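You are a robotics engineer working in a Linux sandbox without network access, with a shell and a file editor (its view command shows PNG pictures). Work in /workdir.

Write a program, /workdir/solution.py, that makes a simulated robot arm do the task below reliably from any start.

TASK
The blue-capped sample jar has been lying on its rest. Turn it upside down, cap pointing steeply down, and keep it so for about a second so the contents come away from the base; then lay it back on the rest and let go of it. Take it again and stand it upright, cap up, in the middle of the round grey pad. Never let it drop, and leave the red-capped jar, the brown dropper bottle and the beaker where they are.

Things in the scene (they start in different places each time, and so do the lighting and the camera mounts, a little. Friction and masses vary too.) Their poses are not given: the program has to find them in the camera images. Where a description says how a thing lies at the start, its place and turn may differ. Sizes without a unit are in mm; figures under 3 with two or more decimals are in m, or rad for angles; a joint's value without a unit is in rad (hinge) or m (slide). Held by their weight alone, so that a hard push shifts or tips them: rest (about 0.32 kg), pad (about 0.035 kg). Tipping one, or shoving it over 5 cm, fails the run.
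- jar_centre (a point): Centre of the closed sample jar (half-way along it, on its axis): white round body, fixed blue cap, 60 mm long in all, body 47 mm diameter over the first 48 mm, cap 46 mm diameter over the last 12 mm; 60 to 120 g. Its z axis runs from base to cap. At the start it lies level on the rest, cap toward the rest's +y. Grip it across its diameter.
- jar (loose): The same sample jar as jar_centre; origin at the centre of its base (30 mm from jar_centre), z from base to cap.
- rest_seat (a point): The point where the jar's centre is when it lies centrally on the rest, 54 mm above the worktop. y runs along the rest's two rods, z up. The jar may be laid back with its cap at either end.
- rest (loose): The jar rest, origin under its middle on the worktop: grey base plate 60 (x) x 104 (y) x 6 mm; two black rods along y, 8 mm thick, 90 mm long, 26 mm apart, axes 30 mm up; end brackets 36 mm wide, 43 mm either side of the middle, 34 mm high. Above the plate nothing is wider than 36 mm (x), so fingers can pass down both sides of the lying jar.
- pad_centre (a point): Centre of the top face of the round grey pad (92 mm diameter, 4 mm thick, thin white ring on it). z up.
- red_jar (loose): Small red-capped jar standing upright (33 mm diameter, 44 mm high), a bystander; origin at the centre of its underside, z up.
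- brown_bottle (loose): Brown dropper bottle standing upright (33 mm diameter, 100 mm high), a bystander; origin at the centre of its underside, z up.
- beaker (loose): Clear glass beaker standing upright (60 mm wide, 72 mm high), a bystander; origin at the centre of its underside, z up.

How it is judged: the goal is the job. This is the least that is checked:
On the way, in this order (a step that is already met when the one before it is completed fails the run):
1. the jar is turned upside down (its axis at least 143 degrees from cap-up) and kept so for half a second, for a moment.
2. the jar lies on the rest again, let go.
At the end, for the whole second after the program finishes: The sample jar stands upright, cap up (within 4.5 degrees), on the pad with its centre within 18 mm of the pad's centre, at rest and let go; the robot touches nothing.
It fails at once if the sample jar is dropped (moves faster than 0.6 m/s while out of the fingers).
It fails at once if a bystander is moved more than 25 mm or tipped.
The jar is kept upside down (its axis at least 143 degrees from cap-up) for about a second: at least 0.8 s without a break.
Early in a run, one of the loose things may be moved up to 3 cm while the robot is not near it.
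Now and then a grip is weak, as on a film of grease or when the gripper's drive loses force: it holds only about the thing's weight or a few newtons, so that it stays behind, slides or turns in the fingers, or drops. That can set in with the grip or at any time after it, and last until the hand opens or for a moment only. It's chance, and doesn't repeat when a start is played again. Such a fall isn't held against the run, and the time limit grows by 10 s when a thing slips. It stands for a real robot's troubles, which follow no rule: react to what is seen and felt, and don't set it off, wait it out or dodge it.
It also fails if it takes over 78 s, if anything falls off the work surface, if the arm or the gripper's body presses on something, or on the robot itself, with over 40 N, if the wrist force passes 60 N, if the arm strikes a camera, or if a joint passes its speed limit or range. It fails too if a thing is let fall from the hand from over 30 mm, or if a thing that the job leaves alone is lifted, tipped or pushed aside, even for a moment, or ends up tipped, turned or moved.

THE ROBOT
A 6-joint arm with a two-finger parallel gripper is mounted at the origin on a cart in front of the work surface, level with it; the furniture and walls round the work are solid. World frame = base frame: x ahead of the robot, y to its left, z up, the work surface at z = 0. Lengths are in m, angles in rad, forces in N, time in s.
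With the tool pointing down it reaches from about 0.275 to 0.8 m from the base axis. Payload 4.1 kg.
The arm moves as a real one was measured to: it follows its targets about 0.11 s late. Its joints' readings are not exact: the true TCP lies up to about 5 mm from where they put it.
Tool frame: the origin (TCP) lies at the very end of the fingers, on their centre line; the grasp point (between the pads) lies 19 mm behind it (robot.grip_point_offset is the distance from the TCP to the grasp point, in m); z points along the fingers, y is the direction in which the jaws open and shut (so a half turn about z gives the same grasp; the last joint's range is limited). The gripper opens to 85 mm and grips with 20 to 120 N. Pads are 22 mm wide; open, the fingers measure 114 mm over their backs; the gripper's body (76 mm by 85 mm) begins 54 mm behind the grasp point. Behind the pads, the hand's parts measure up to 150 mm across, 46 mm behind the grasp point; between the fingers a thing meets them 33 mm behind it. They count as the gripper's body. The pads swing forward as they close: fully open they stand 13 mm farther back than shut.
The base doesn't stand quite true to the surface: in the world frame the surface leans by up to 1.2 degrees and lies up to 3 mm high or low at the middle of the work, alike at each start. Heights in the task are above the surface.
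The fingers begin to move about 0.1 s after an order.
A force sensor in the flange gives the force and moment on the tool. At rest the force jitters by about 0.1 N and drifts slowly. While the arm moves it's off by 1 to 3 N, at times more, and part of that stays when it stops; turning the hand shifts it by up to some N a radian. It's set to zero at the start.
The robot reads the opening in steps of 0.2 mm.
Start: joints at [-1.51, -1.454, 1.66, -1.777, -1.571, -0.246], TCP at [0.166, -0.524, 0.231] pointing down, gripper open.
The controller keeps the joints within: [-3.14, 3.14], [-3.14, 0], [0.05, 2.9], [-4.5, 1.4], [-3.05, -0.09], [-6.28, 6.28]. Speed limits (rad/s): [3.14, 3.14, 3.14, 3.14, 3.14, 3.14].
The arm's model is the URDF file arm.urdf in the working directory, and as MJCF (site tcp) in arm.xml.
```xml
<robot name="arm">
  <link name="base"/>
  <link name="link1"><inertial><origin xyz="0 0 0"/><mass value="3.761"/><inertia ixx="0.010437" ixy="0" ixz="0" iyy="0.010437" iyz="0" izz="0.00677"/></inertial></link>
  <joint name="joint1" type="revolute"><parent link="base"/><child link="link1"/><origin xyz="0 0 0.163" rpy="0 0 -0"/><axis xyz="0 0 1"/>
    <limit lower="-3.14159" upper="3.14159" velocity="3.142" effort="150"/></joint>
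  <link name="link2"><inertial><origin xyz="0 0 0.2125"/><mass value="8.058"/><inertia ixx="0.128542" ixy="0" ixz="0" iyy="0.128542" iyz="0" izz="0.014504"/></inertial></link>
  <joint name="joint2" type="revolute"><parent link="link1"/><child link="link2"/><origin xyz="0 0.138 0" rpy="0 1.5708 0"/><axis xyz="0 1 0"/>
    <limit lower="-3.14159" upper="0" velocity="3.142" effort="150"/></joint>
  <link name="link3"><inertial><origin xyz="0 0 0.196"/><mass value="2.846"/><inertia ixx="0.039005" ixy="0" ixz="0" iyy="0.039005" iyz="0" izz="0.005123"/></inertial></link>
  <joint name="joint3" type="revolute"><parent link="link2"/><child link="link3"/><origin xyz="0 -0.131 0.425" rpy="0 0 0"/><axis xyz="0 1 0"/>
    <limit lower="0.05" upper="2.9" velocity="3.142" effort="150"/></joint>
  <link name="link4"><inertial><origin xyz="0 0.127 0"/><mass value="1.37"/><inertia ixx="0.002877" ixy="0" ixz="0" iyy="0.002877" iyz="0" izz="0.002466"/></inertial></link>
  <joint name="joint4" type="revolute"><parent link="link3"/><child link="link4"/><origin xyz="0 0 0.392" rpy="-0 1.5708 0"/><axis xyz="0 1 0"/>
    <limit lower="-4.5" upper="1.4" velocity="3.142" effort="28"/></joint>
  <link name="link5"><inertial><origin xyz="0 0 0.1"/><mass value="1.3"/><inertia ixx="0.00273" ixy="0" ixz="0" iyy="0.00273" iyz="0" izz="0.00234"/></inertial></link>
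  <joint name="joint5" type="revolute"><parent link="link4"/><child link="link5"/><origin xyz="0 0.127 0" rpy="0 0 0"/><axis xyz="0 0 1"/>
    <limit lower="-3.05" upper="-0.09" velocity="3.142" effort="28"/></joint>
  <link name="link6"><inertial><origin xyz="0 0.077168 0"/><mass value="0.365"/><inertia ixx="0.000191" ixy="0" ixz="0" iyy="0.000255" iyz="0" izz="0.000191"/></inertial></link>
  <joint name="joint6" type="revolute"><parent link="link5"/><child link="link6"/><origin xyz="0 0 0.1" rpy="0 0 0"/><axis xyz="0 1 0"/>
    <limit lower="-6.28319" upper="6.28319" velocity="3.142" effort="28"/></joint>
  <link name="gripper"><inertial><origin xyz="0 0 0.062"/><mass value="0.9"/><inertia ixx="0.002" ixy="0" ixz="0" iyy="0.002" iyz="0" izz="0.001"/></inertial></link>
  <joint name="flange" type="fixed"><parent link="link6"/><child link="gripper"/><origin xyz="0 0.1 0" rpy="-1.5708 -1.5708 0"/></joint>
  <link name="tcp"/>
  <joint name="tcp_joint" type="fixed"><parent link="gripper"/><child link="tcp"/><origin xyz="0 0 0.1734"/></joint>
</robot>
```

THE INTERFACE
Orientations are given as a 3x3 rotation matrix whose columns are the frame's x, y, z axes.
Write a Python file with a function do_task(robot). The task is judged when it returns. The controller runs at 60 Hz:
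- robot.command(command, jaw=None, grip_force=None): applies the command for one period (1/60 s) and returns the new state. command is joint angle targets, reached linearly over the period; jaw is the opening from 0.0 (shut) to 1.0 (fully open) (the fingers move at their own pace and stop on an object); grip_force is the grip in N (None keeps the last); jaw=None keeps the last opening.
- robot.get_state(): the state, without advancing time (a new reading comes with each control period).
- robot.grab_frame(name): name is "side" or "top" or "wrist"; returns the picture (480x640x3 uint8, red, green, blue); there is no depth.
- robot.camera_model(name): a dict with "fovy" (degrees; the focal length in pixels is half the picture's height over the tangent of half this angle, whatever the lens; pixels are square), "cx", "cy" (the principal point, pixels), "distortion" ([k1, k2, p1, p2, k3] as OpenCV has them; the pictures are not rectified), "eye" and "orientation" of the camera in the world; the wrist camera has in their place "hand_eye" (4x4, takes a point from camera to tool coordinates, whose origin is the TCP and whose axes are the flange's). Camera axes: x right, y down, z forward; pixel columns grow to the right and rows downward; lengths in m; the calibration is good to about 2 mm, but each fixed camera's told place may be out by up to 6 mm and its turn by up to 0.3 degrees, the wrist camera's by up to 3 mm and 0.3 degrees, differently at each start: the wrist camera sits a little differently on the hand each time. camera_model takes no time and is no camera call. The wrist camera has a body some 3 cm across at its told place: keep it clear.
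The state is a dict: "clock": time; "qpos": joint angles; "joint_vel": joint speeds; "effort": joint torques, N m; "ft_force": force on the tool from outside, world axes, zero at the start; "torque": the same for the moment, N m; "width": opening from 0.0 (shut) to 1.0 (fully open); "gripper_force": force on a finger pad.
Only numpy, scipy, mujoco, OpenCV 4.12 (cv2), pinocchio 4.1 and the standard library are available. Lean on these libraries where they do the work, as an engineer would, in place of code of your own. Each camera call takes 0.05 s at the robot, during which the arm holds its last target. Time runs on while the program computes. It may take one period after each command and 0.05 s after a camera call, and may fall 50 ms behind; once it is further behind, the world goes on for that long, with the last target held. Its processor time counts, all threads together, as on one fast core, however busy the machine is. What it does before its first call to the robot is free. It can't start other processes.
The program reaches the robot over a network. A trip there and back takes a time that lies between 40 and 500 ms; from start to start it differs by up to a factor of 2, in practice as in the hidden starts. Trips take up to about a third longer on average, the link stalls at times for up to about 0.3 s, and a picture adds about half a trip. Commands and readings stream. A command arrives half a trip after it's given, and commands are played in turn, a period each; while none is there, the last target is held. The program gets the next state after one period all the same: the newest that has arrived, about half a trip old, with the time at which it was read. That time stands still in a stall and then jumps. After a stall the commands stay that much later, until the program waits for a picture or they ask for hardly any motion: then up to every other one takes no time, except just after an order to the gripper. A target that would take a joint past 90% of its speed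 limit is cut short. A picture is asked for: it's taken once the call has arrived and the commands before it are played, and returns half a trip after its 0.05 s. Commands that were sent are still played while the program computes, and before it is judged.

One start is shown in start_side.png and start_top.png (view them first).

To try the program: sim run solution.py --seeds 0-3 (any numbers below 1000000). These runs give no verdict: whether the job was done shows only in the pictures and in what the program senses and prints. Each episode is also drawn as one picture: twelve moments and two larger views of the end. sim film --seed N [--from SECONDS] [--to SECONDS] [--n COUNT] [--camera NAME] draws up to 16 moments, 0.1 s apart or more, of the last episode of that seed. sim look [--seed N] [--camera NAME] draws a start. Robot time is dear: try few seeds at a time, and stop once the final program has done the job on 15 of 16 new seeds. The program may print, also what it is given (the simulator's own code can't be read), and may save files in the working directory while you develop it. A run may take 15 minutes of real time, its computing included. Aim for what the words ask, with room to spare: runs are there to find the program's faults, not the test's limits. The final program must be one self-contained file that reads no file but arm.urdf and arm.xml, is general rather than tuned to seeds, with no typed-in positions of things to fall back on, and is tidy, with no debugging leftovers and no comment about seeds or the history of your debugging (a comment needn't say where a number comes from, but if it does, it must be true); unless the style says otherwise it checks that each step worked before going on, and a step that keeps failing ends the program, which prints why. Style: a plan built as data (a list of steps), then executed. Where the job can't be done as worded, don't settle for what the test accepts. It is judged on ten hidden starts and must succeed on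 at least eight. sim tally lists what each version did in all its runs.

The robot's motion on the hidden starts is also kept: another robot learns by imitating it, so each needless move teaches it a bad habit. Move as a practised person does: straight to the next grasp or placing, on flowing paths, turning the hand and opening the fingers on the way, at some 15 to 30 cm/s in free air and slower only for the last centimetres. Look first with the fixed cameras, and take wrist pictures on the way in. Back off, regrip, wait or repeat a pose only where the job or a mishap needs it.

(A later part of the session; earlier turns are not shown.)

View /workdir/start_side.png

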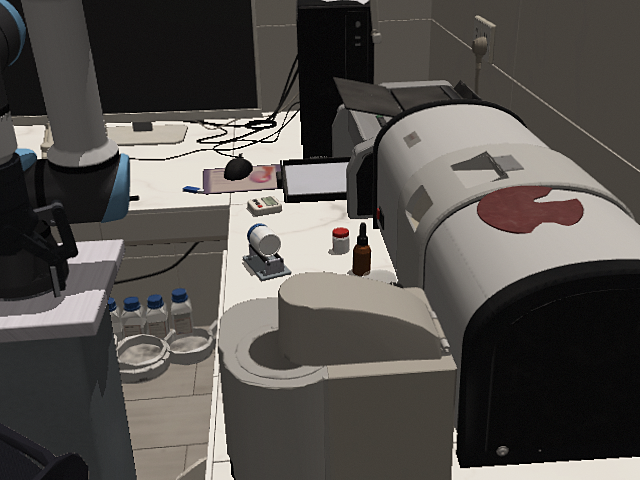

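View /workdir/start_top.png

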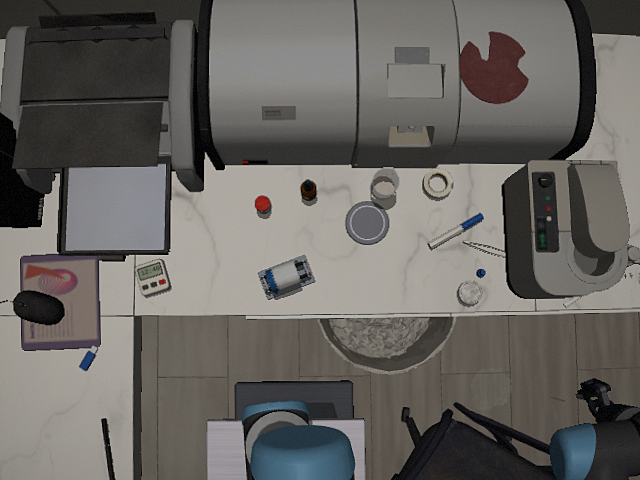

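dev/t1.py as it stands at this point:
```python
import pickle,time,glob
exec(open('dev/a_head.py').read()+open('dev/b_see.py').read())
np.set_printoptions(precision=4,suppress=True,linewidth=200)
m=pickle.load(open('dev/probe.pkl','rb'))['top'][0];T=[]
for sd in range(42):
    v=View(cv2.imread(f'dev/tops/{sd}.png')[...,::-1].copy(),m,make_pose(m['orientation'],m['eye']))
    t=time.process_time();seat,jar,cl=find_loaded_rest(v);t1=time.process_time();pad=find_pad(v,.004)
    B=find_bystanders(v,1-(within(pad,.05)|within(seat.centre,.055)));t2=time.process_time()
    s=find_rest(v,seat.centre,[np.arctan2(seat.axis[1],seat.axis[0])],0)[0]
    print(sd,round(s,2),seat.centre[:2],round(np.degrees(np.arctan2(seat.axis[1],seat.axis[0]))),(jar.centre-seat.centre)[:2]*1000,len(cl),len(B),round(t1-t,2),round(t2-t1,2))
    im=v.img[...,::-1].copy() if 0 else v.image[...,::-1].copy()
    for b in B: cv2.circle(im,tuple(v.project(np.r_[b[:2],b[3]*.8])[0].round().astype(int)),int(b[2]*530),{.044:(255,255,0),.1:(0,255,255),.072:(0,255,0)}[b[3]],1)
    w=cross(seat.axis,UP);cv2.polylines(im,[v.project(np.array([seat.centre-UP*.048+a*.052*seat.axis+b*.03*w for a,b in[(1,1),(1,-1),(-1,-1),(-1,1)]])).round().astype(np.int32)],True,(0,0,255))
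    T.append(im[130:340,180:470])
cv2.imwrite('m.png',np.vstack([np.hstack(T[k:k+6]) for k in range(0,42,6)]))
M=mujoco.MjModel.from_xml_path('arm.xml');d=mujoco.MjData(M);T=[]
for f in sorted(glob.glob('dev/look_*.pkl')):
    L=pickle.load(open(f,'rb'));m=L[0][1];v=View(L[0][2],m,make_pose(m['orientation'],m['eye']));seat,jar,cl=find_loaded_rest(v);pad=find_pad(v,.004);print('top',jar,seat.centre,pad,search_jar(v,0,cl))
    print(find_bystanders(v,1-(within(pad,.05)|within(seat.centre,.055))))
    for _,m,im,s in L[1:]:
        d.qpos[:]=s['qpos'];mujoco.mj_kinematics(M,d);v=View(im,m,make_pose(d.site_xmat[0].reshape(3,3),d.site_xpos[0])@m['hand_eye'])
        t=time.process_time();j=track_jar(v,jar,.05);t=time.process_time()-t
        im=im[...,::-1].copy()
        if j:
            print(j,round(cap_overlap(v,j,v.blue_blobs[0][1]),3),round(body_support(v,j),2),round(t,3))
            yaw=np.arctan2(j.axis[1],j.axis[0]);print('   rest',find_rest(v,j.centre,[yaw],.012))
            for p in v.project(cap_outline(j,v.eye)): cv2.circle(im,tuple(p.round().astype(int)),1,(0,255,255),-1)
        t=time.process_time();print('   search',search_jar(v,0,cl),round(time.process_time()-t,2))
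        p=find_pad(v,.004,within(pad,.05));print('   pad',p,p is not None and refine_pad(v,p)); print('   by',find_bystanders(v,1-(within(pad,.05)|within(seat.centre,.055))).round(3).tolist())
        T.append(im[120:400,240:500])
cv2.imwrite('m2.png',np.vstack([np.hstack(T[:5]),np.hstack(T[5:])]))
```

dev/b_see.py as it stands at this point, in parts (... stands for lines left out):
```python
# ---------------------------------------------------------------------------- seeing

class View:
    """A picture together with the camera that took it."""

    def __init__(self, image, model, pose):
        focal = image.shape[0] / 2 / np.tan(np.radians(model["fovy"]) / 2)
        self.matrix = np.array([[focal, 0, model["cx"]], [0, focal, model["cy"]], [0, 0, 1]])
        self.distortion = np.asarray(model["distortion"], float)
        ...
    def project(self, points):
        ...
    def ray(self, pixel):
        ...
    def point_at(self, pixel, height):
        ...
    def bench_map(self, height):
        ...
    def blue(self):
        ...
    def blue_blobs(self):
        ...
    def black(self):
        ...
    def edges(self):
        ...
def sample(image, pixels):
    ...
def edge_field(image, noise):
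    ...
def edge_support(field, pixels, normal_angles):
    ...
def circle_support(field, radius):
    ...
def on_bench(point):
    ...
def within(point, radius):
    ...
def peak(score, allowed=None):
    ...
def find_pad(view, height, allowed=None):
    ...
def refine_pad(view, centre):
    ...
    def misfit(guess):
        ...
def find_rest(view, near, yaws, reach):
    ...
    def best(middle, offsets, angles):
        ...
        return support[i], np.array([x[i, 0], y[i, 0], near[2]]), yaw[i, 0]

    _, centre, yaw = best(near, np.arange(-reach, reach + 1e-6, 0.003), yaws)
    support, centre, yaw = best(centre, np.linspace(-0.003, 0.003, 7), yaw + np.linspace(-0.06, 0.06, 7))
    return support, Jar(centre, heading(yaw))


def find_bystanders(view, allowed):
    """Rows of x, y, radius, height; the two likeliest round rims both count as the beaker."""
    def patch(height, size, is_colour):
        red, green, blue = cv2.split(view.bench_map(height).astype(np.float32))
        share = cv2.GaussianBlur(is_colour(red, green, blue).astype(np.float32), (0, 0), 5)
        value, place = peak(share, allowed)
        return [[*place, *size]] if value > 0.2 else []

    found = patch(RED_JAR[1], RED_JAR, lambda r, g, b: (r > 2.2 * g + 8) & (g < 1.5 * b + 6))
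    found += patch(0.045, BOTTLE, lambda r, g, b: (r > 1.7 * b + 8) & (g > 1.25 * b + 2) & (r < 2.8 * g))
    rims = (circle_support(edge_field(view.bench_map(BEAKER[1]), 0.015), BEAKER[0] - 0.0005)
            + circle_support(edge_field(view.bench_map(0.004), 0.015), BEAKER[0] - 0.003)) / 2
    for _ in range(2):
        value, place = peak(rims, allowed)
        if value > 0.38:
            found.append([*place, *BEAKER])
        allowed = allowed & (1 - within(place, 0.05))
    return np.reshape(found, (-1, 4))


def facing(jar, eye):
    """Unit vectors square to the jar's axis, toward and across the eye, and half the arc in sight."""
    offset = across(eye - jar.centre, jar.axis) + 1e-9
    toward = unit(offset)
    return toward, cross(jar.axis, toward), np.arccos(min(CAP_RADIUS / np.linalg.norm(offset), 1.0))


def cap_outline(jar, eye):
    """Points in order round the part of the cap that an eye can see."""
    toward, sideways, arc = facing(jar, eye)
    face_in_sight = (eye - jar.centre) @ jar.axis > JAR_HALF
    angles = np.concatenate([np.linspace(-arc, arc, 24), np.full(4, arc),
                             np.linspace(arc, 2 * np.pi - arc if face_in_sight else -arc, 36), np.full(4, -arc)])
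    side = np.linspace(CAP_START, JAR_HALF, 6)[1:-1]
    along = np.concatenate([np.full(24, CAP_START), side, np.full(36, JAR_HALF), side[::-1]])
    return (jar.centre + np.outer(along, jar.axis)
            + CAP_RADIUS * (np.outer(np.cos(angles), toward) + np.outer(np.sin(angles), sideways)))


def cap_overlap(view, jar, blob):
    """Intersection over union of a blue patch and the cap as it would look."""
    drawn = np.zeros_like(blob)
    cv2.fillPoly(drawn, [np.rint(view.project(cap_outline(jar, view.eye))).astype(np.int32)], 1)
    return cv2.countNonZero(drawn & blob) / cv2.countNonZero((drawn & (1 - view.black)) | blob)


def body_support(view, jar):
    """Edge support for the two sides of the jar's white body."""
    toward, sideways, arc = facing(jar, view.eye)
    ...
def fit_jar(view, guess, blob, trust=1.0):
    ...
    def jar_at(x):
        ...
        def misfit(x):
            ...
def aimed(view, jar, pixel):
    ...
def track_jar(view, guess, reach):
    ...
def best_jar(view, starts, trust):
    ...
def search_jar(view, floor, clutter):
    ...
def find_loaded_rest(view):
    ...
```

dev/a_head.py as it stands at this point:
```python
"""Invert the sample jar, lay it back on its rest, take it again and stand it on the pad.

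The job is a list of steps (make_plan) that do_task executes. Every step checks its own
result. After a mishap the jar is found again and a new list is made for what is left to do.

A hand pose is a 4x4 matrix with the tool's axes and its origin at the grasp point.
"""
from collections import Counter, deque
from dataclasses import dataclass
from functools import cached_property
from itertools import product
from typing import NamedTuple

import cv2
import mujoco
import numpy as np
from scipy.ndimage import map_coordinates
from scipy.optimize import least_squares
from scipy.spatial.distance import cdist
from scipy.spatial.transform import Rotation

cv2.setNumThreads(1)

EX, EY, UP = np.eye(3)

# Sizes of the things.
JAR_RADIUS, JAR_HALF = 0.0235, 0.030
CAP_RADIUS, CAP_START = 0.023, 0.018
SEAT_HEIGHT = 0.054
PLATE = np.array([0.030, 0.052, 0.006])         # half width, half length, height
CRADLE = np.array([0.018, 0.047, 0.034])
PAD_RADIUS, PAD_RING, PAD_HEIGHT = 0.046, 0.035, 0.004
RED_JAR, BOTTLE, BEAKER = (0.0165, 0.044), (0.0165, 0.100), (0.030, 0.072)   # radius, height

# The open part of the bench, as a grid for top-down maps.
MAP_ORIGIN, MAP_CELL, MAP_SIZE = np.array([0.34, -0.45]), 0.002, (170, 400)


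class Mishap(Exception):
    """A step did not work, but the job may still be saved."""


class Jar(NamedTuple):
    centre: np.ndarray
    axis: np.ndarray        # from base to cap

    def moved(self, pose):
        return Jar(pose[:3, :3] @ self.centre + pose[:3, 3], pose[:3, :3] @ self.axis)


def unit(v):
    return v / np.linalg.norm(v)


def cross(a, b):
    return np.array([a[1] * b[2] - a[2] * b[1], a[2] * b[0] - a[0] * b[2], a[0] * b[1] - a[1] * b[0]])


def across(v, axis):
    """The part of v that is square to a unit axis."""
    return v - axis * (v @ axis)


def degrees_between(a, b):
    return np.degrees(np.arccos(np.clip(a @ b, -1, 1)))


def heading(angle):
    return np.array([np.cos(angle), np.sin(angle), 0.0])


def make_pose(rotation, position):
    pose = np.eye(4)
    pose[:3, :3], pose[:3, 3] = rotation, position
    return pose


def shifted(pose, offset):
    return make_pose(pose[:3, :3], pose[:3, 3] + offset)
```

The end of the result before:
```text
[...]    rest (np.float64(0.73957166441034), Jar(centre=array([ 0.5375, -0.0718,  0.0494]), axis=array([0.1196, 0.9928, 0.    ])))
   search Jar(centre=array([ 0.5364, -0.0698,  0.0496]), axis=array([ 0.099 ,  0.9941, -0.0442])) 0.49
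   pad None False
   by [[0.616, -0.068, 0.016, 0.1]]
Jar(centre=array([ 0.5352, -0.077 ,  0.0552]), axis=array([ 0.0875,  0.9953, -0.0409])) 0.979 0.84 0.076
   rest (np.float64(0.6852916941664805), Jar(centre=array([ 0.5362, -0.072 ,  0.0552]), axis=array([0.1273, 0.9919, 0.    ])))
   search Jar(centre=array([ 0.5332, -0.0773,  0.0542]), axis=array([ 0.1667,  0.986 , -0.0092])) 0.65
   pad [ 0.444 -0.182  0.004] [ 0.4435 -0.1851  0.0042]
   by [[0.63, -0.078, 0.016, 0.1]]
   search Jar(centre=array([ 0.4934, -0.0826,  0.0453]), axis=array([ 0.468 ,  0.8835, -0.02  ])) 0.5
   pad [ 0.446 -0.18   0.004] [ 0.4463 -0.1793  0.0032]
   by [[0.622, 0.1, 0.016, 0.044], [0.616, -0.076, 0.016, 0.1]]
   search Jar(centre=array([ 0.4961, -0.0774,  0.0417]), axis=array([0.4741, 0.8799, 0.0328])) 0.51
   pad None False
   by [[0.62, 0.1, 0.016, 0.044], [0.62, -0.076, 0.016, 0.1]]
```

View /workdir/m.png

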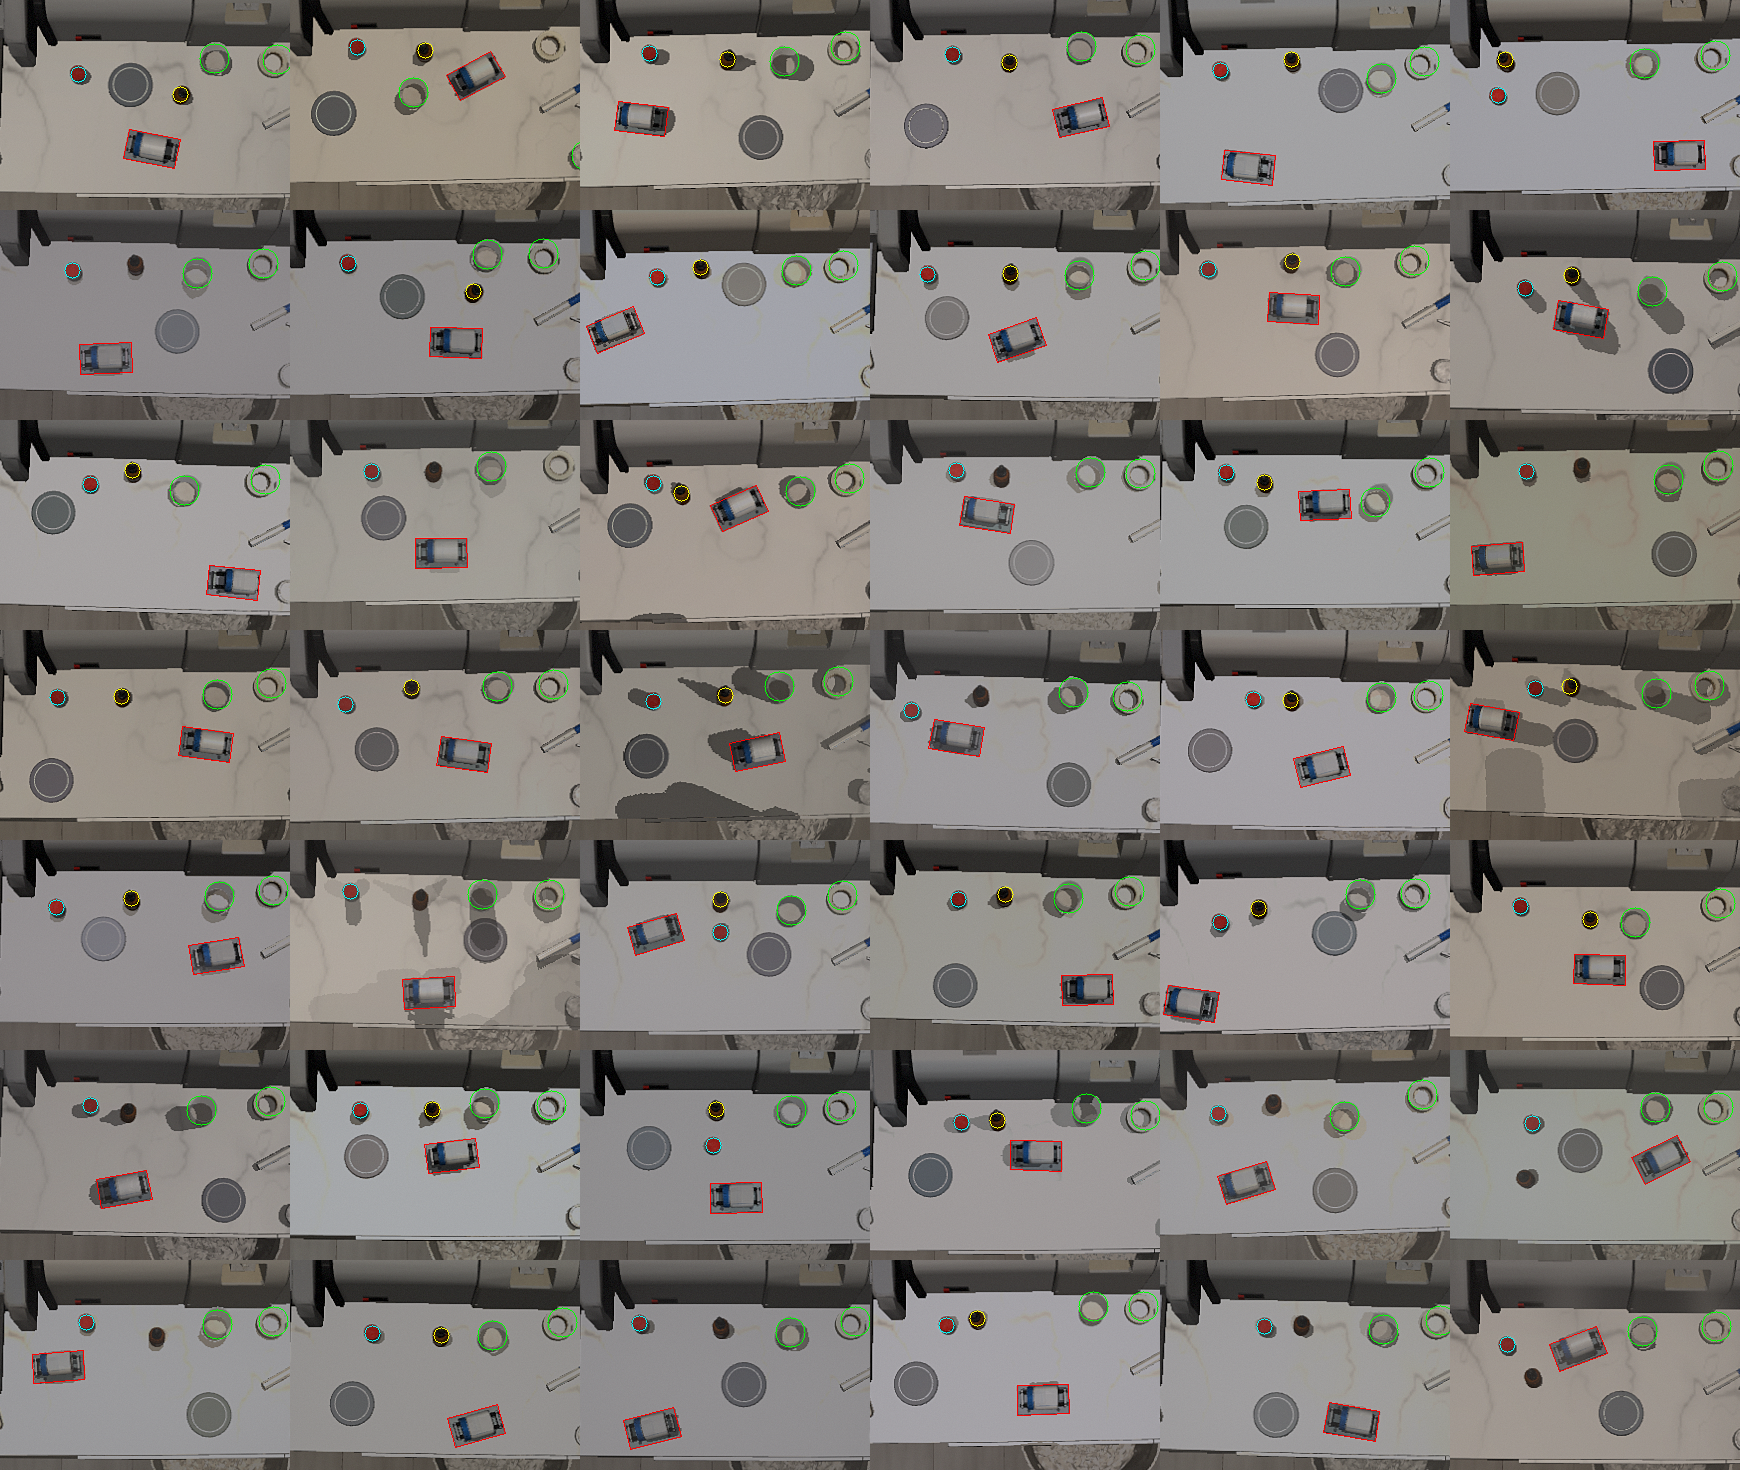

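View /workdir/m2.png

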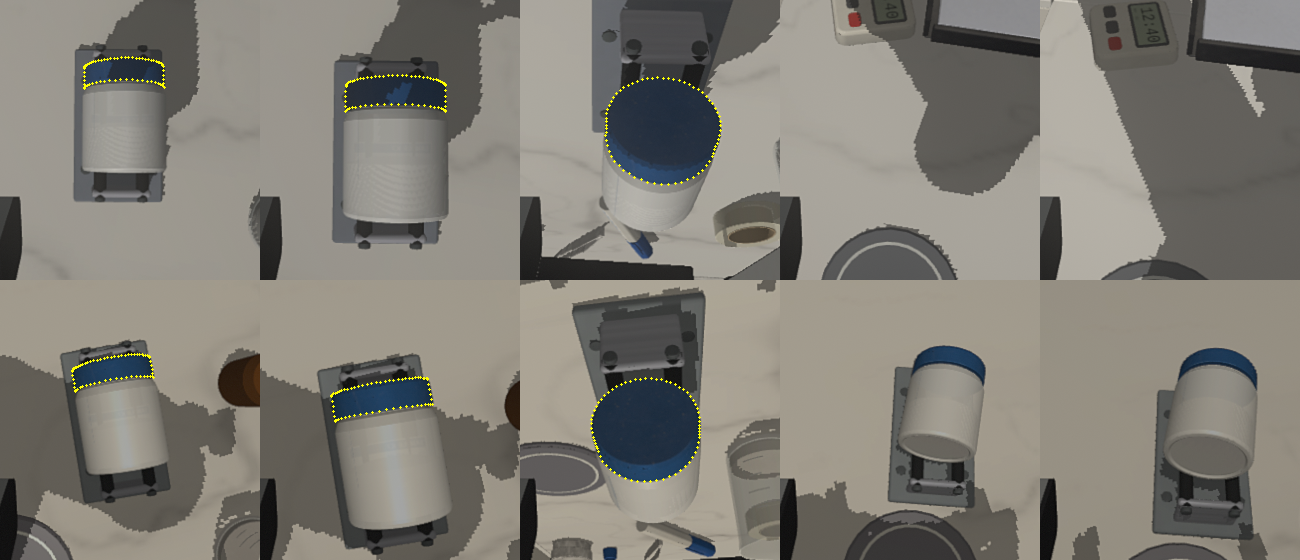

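```bash
cd /workdir; cat > dev/t2.py <<'E'
import pickle,time,glob
exec(open('dev/a_head.py').read()+open('dev/b_see.py').read())
M=mujoco.MjModel.from_xml_path('arm.xml');d=mujoco.MjData(M);T=[]
for f in sorted(glob.glob('dev/look_*.pkl')):
    L=pickle.load(open(f,'rb'));m=L[0][1];v=View(L[0][2],m,make_pose(m['orientation'],m['eye']));seat,jar,cl=find_loaded_rest(v)
    for _,m,im,s in L[2:4]:
        d.qpos[:]=s['qpos'];mujoco.mj_kinematics(M,d);v=View(im,m,make_pose(d.site_xmat[0].reshape(3,3),d.site_xpos[0])@m['hand_eye'])
        j=track_jar(v,jar,.05);P=v.project(cap_outline(j,v.eye));c=P.mean(0).astype(int)-80
        big=cv2.resize(cv2.convertScaleAbs(im[c[1]:c[1]+160,c[0]:c[0]+160,::-1],alpha=1.5),None,fx=5,fy=5,interpolation=cv2.INTER_CUBIC)
        for p in P: cv2.circle(big,tuple(((p-c)*5+2).round().astype(int)),2,(0,255,255),-1)
        T.append(big)
cv2.imwrite('m2.png',np.vstack([np.hstack(T[:2]),np.hstack(T[2:])]))
E
python dev/t2.py
```

View /workdir/m2.png

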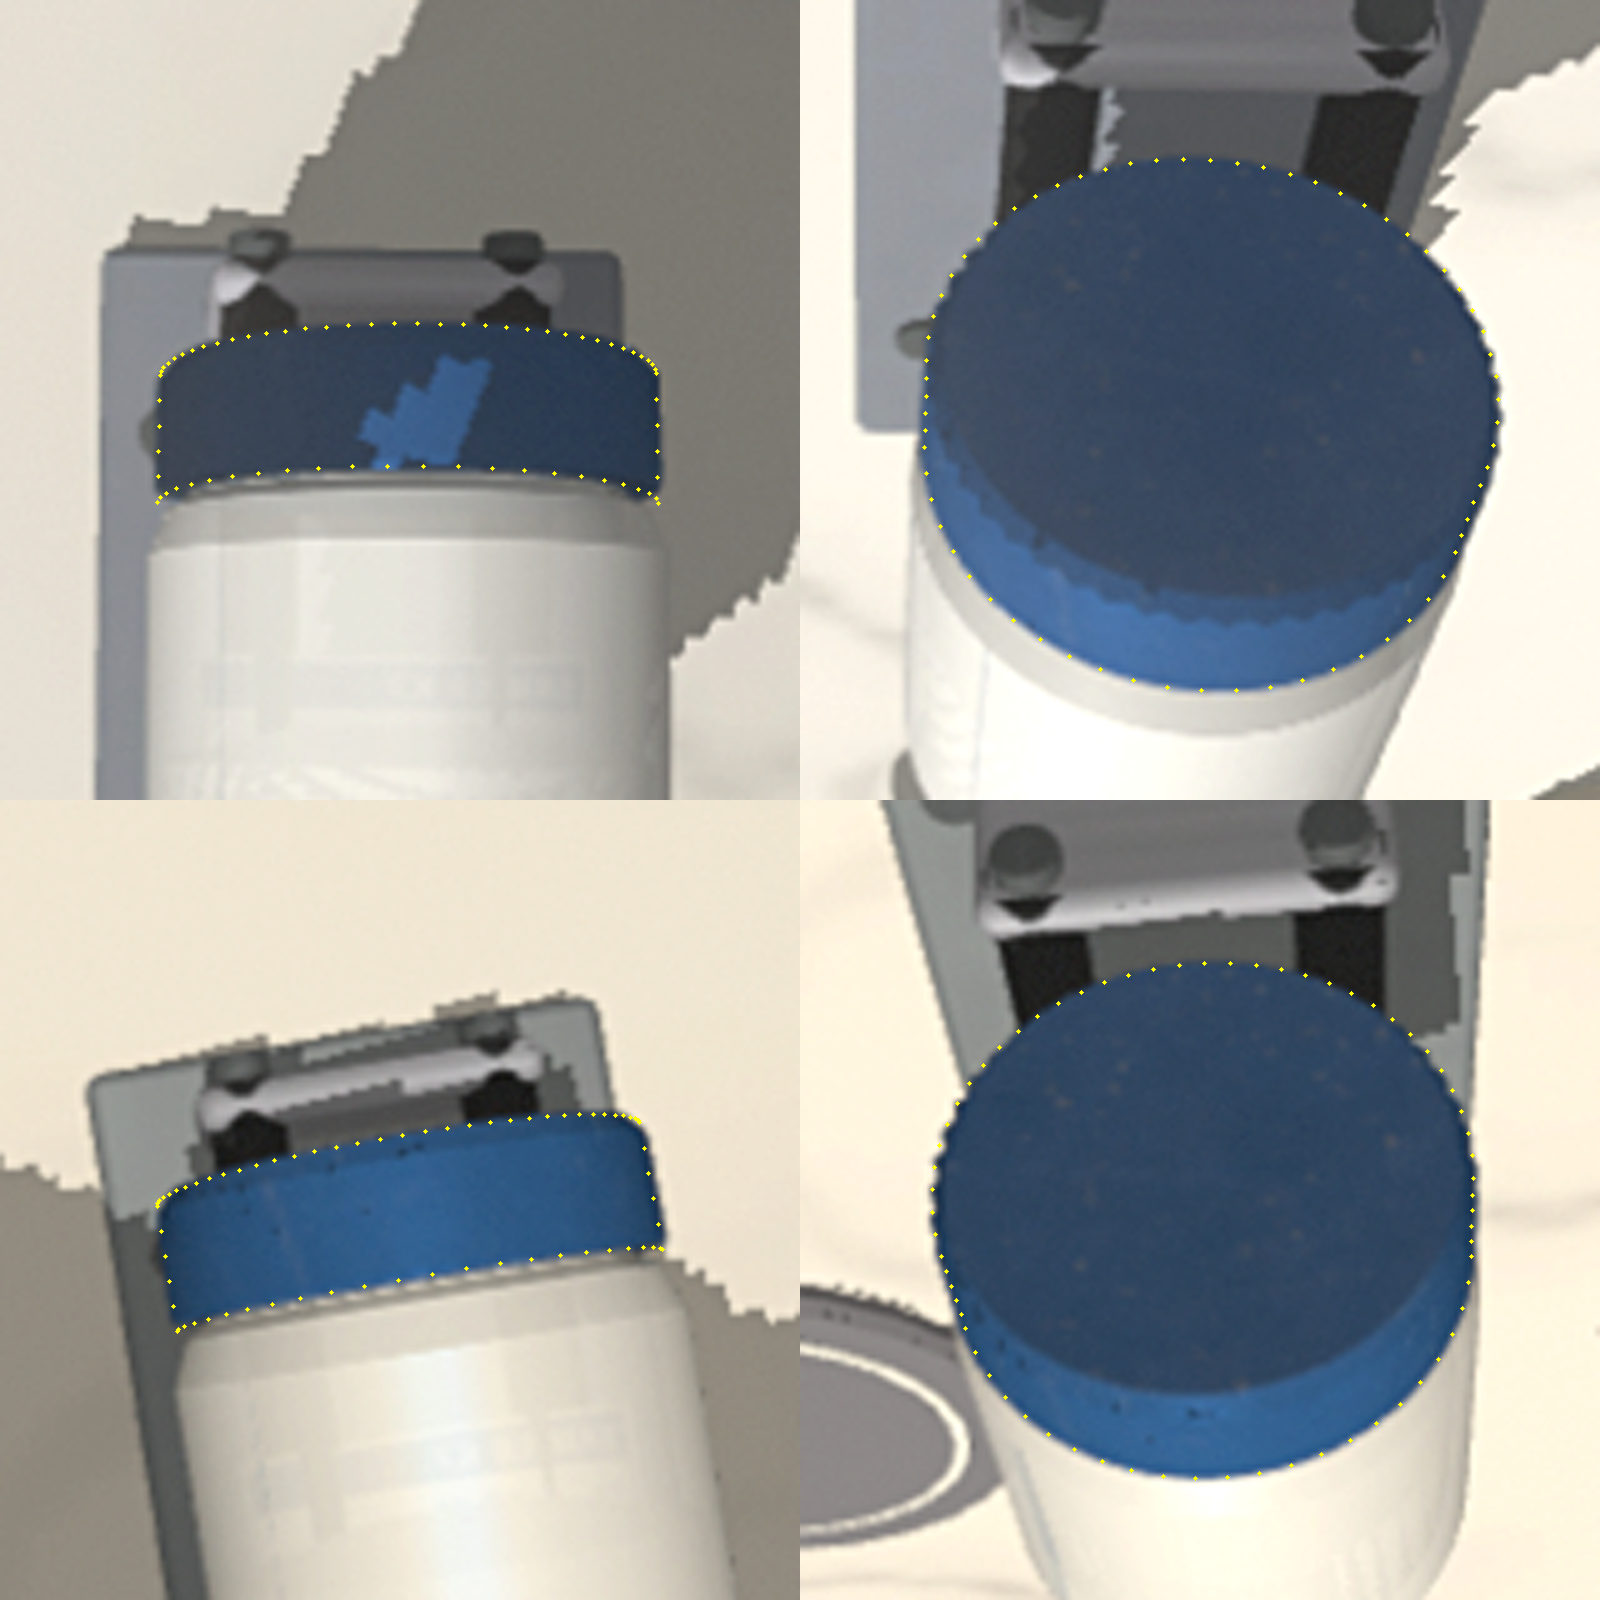

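```bash
cd /workdir; python - <<'E'
s=open('dev/b_see.py').read()
a=s.index('def cap_outline');b=s.index('def cap_overlap')
s=s[:a]+'''def cap_outline(jar, eye):
    """Points in order round the part of the cap that an eye can see."""
    toward, sideways, arc = facing(jar, eye)
    top = JAR_HALF - CAP_ROUNDING
    face_in_sight = (eye - jar.centre) @ jar.axis > JAR_HALF
    angles = arc * OUTLINE_TURN + (2 * np.pi * OUTLINE_RIM if face_in_sight else 0)
    radial = np.outer(np.cos(angles), toward) + np.outer(np.sin(angles), sideways)
    points = jar.centre + np.outer(CAP_START + (top - CAP_START) * OUTLINE_RISE, jar.axis) + CAP_RADIUS * radial
    # On the rounded top edge the outline is where the line of sight grazes it.
    rim = OUTLINE_RISE == 1
    sight = eye - points[rim]
    slope = np.arctan2(abs((sight * radial[rim]).sum(axis=1)), abs(sight @ jar.axis))[:, None]
    points[rim] += CAP_ROUNDING * ((np.cos(slope) - 1) * radial[rim] + np.sin(slope) * jar.axis)
    return points


'''+s[b:]
s=s.replace('''class View:''','''# The cap's outline runs along its lower edge, up one side, round the top rim and down the other side.
OUTLINE_TURN = np.r_[np.linspace(-1, 1, 24), np.ones(6), np.linspace(1, -1, 32), -np.ones(6)]
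OUTLINE_RIM = np.r_[np.zeros(30), np.linspace(0, 1, 32), np.ones(6)]
OUTLINE_RISE = np.r_[np.zeros(24), np.linspace(0.15, 0.85, 6), np.ones(32), np.linspace(0.85, 0.15, 6)]


class View:''')
a=s.index('def find_bystanders');b=s.index('def facing')
s=s[:a]+'''def find_bystanders(view, allowed):
    """The x, y of those that are seen. The two likeliest round rims both count as beakers."""
    def colours(height):
        picture = view.bench_map(height).astype(np.float32)
        return cv2.split(picture / np.percentile(picture[::4, ::4][picture[::4, ::4, 1] > 0], 70, axis=0).astype(np.float32))

    def is_red(red, green, blue):
        return (red - green > 0.2) & (green - blue < 0.25 * (red - green))

    def is_brown(red, green, blue):
        return (red - blue > 0.06) & (green < 0.42) & (green - blue > 0.2 * (red - green))

    found = []
    for size, is_coloured in ((RED_JAR, is_red), (BOTTLE, is_brown)):
        share = cv2.GaussianBlur(is_coloured(*colours(RED_JAR[1])).astype(np.float32), (0, 0), 5)
        value, place = peak(share, allowed)
        if value > 0.2:
            found.append([*place, *size])
            allowed = allowed & (1 - within(place, 0.03))
    rims = (circle_support(edge_field(view.bench_map(BEAKER[1]), 0.015), BEAKER[0] - 0.0005)
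            + circle_support(edge_field(view.bench_map(0.004), 0.015), BEAKER[0] - 0.003)) / 2
    for _ in range(2):
        value, place = peak(rims, allowed)
        if value > 0.38:
            found.append([*place, *BEAKER])
        allowed = allowed & (1 - within(place, 0.05))
    return np.reshape(found, (-1, 4))


'''+s[b:]
open('dev/b_see.py','w').write(s)
s=open('dev/a_head.py').read()
s=s.replace("CAP_RADIUS, CAP_START = 0.023, 0.018","CAP_RADIUS, CAP_START, CAP_ROUNDING = 0.023, 0.018, 0.002")
open('dev/a_head.py','w').write(s)
E
python dev/t1.py | tail -n +43 | grep -v 'search\|pad'
```

View /workdir/m.png

```text
top Jar(centre=array([ 0.4887, -0.1579,  0.054 ]), axis=array([-0.182 ,  0.9833,  0.    ])) [ 0.4917 -0.1599  0.054 ] [0.488 0.07  0.004] Jar(centre=array([ 0.4933, -0.16  ,  0.0239]), axis=array([-0.1751,  0.984 , -0.0321]))
[[ 0.596   0.052   0.0165  0.044 ]
 [ 0.594  -0.094   0.0165  0.1   ]
 [ 0.616  -0.204   0.03    0.072 ]
 [ 0.624  -0.324   0.03    0.072 ]]
Jar(centre=array([ 0.49  , -0.1529,  0.0522]), axis=array([-0.1689,  0.9854, -0.0222])) 0.944 0.8 0.077
   rest (np.float64(0.6821322240253864), Jar(centre=array([ 0.49  , -0.1549,  0.0522]), axis=array([-0.169 ,  0.9856,  0.    ])))
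   by [[0.594, -0.096, 0.016, 0.1]]
Jar(centre=array([ 0.4898, -0.1537,  0.0547]), axis=array([-0.1561,  0.9871, -0.0359])) 0.961 0.91 0.08
   rest (np.float64(0.6851507881396321), Jar(centre=array([ 0.4908, -0.1537,  0.0547]), axis=array([-0.1562,  0.9877,  0.    ])))
   by [[0.594, -0.096, 0.016, 0.1]]
Jar(centre=array([ 0.4907, -0.1566,  0.0537]), axis=array([-0.1762,  0.9843, -0.0111])) 0.982 0.86 0.079
   rest (np.float64(0.6068679262176526), Jar(centre=array([ 0.4917, -0.1526,  0.0537]), axis=array([-0.1762,  0.9844,  0.    ])))
   by [[0.558, -0.072, 0.016, 0.1], [0.658, -0.364, 0.03, 0.072], [0.63, -0.22, 0.03, 0.072]]
   by [[0.594, 0.054, 0.016, 0.044]]
   by []
top Jar(centre=array([ 0.5379, -0.0642,  0.054 ]), axis=array([0.0948, 0.9955, 0.    ])) [ 0.5404 -0.0672  0.054 ] [ 0.442 -0.156  0.004] Jar(centre=array([ 0.5453, -0.0638,  0.0216]), axis=array([ 0.0802,  0.9968, -0.0067]))
[[ 0.624   0.104   0.0165  0.044 ]
 [ 0.62   -0.064   0.0165  0.1   ]
 [ 0.606  -0.178   0.03    0.072 ]
 [ 0.624  -0.318   0.03    0.072 ]]
Jar(centre=array([ 0.5362, -0.0683,  0.051 ]), axis=array([ 0.0913,  0.9958, -0.009 ])) 0.951 0.91 0.069
   rest (np.float64(0.7973206845204996), Jar(centre=array([ 0.5372, -0.0713,  0.051 ]), axis=array([0.1112, 0.9938, 0.    ])))
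   by [[0.616, -0.07, 0.016, 0.1]]
Jar(centre=array([ 0.5363, -0.0692,  0.0512]), axis=array([ 0.0935,  0.9956, -0.0109])) 0.966 0.96 0.072
   rest (np.float64(0.761094856816177), Jar(centre=array([ 0.5373, -0.0712,  0.0512]), axis=array([0.1134, 0.9936, 0.    ])))
   by [[0.616, -0.068, 0.016, 0.1]]
Jar(centre=array([ 0.5352, -0.0752,  0.0551]), axis=array([ 0.0951,  0.9954, -0.0117])) 0.98 0.81 0.095
   rest (np.float64(0.6827232639380437), Jar(centre=array([ 0.5362, -0.0722,  0.0551]), axis=array([0.115 , 0.9934, 0.    ])))
   by [[0.63, -0.08, 0.016, 0.1]]
   by [[0.622, 0.1, 0.016, 0.044], [0.616, -0.076, 0.016, 0.1]]
   by [[0.62, 0.1, 0.016, 0.044], [0.62, -0.076, 0.016, 0.1]]
```

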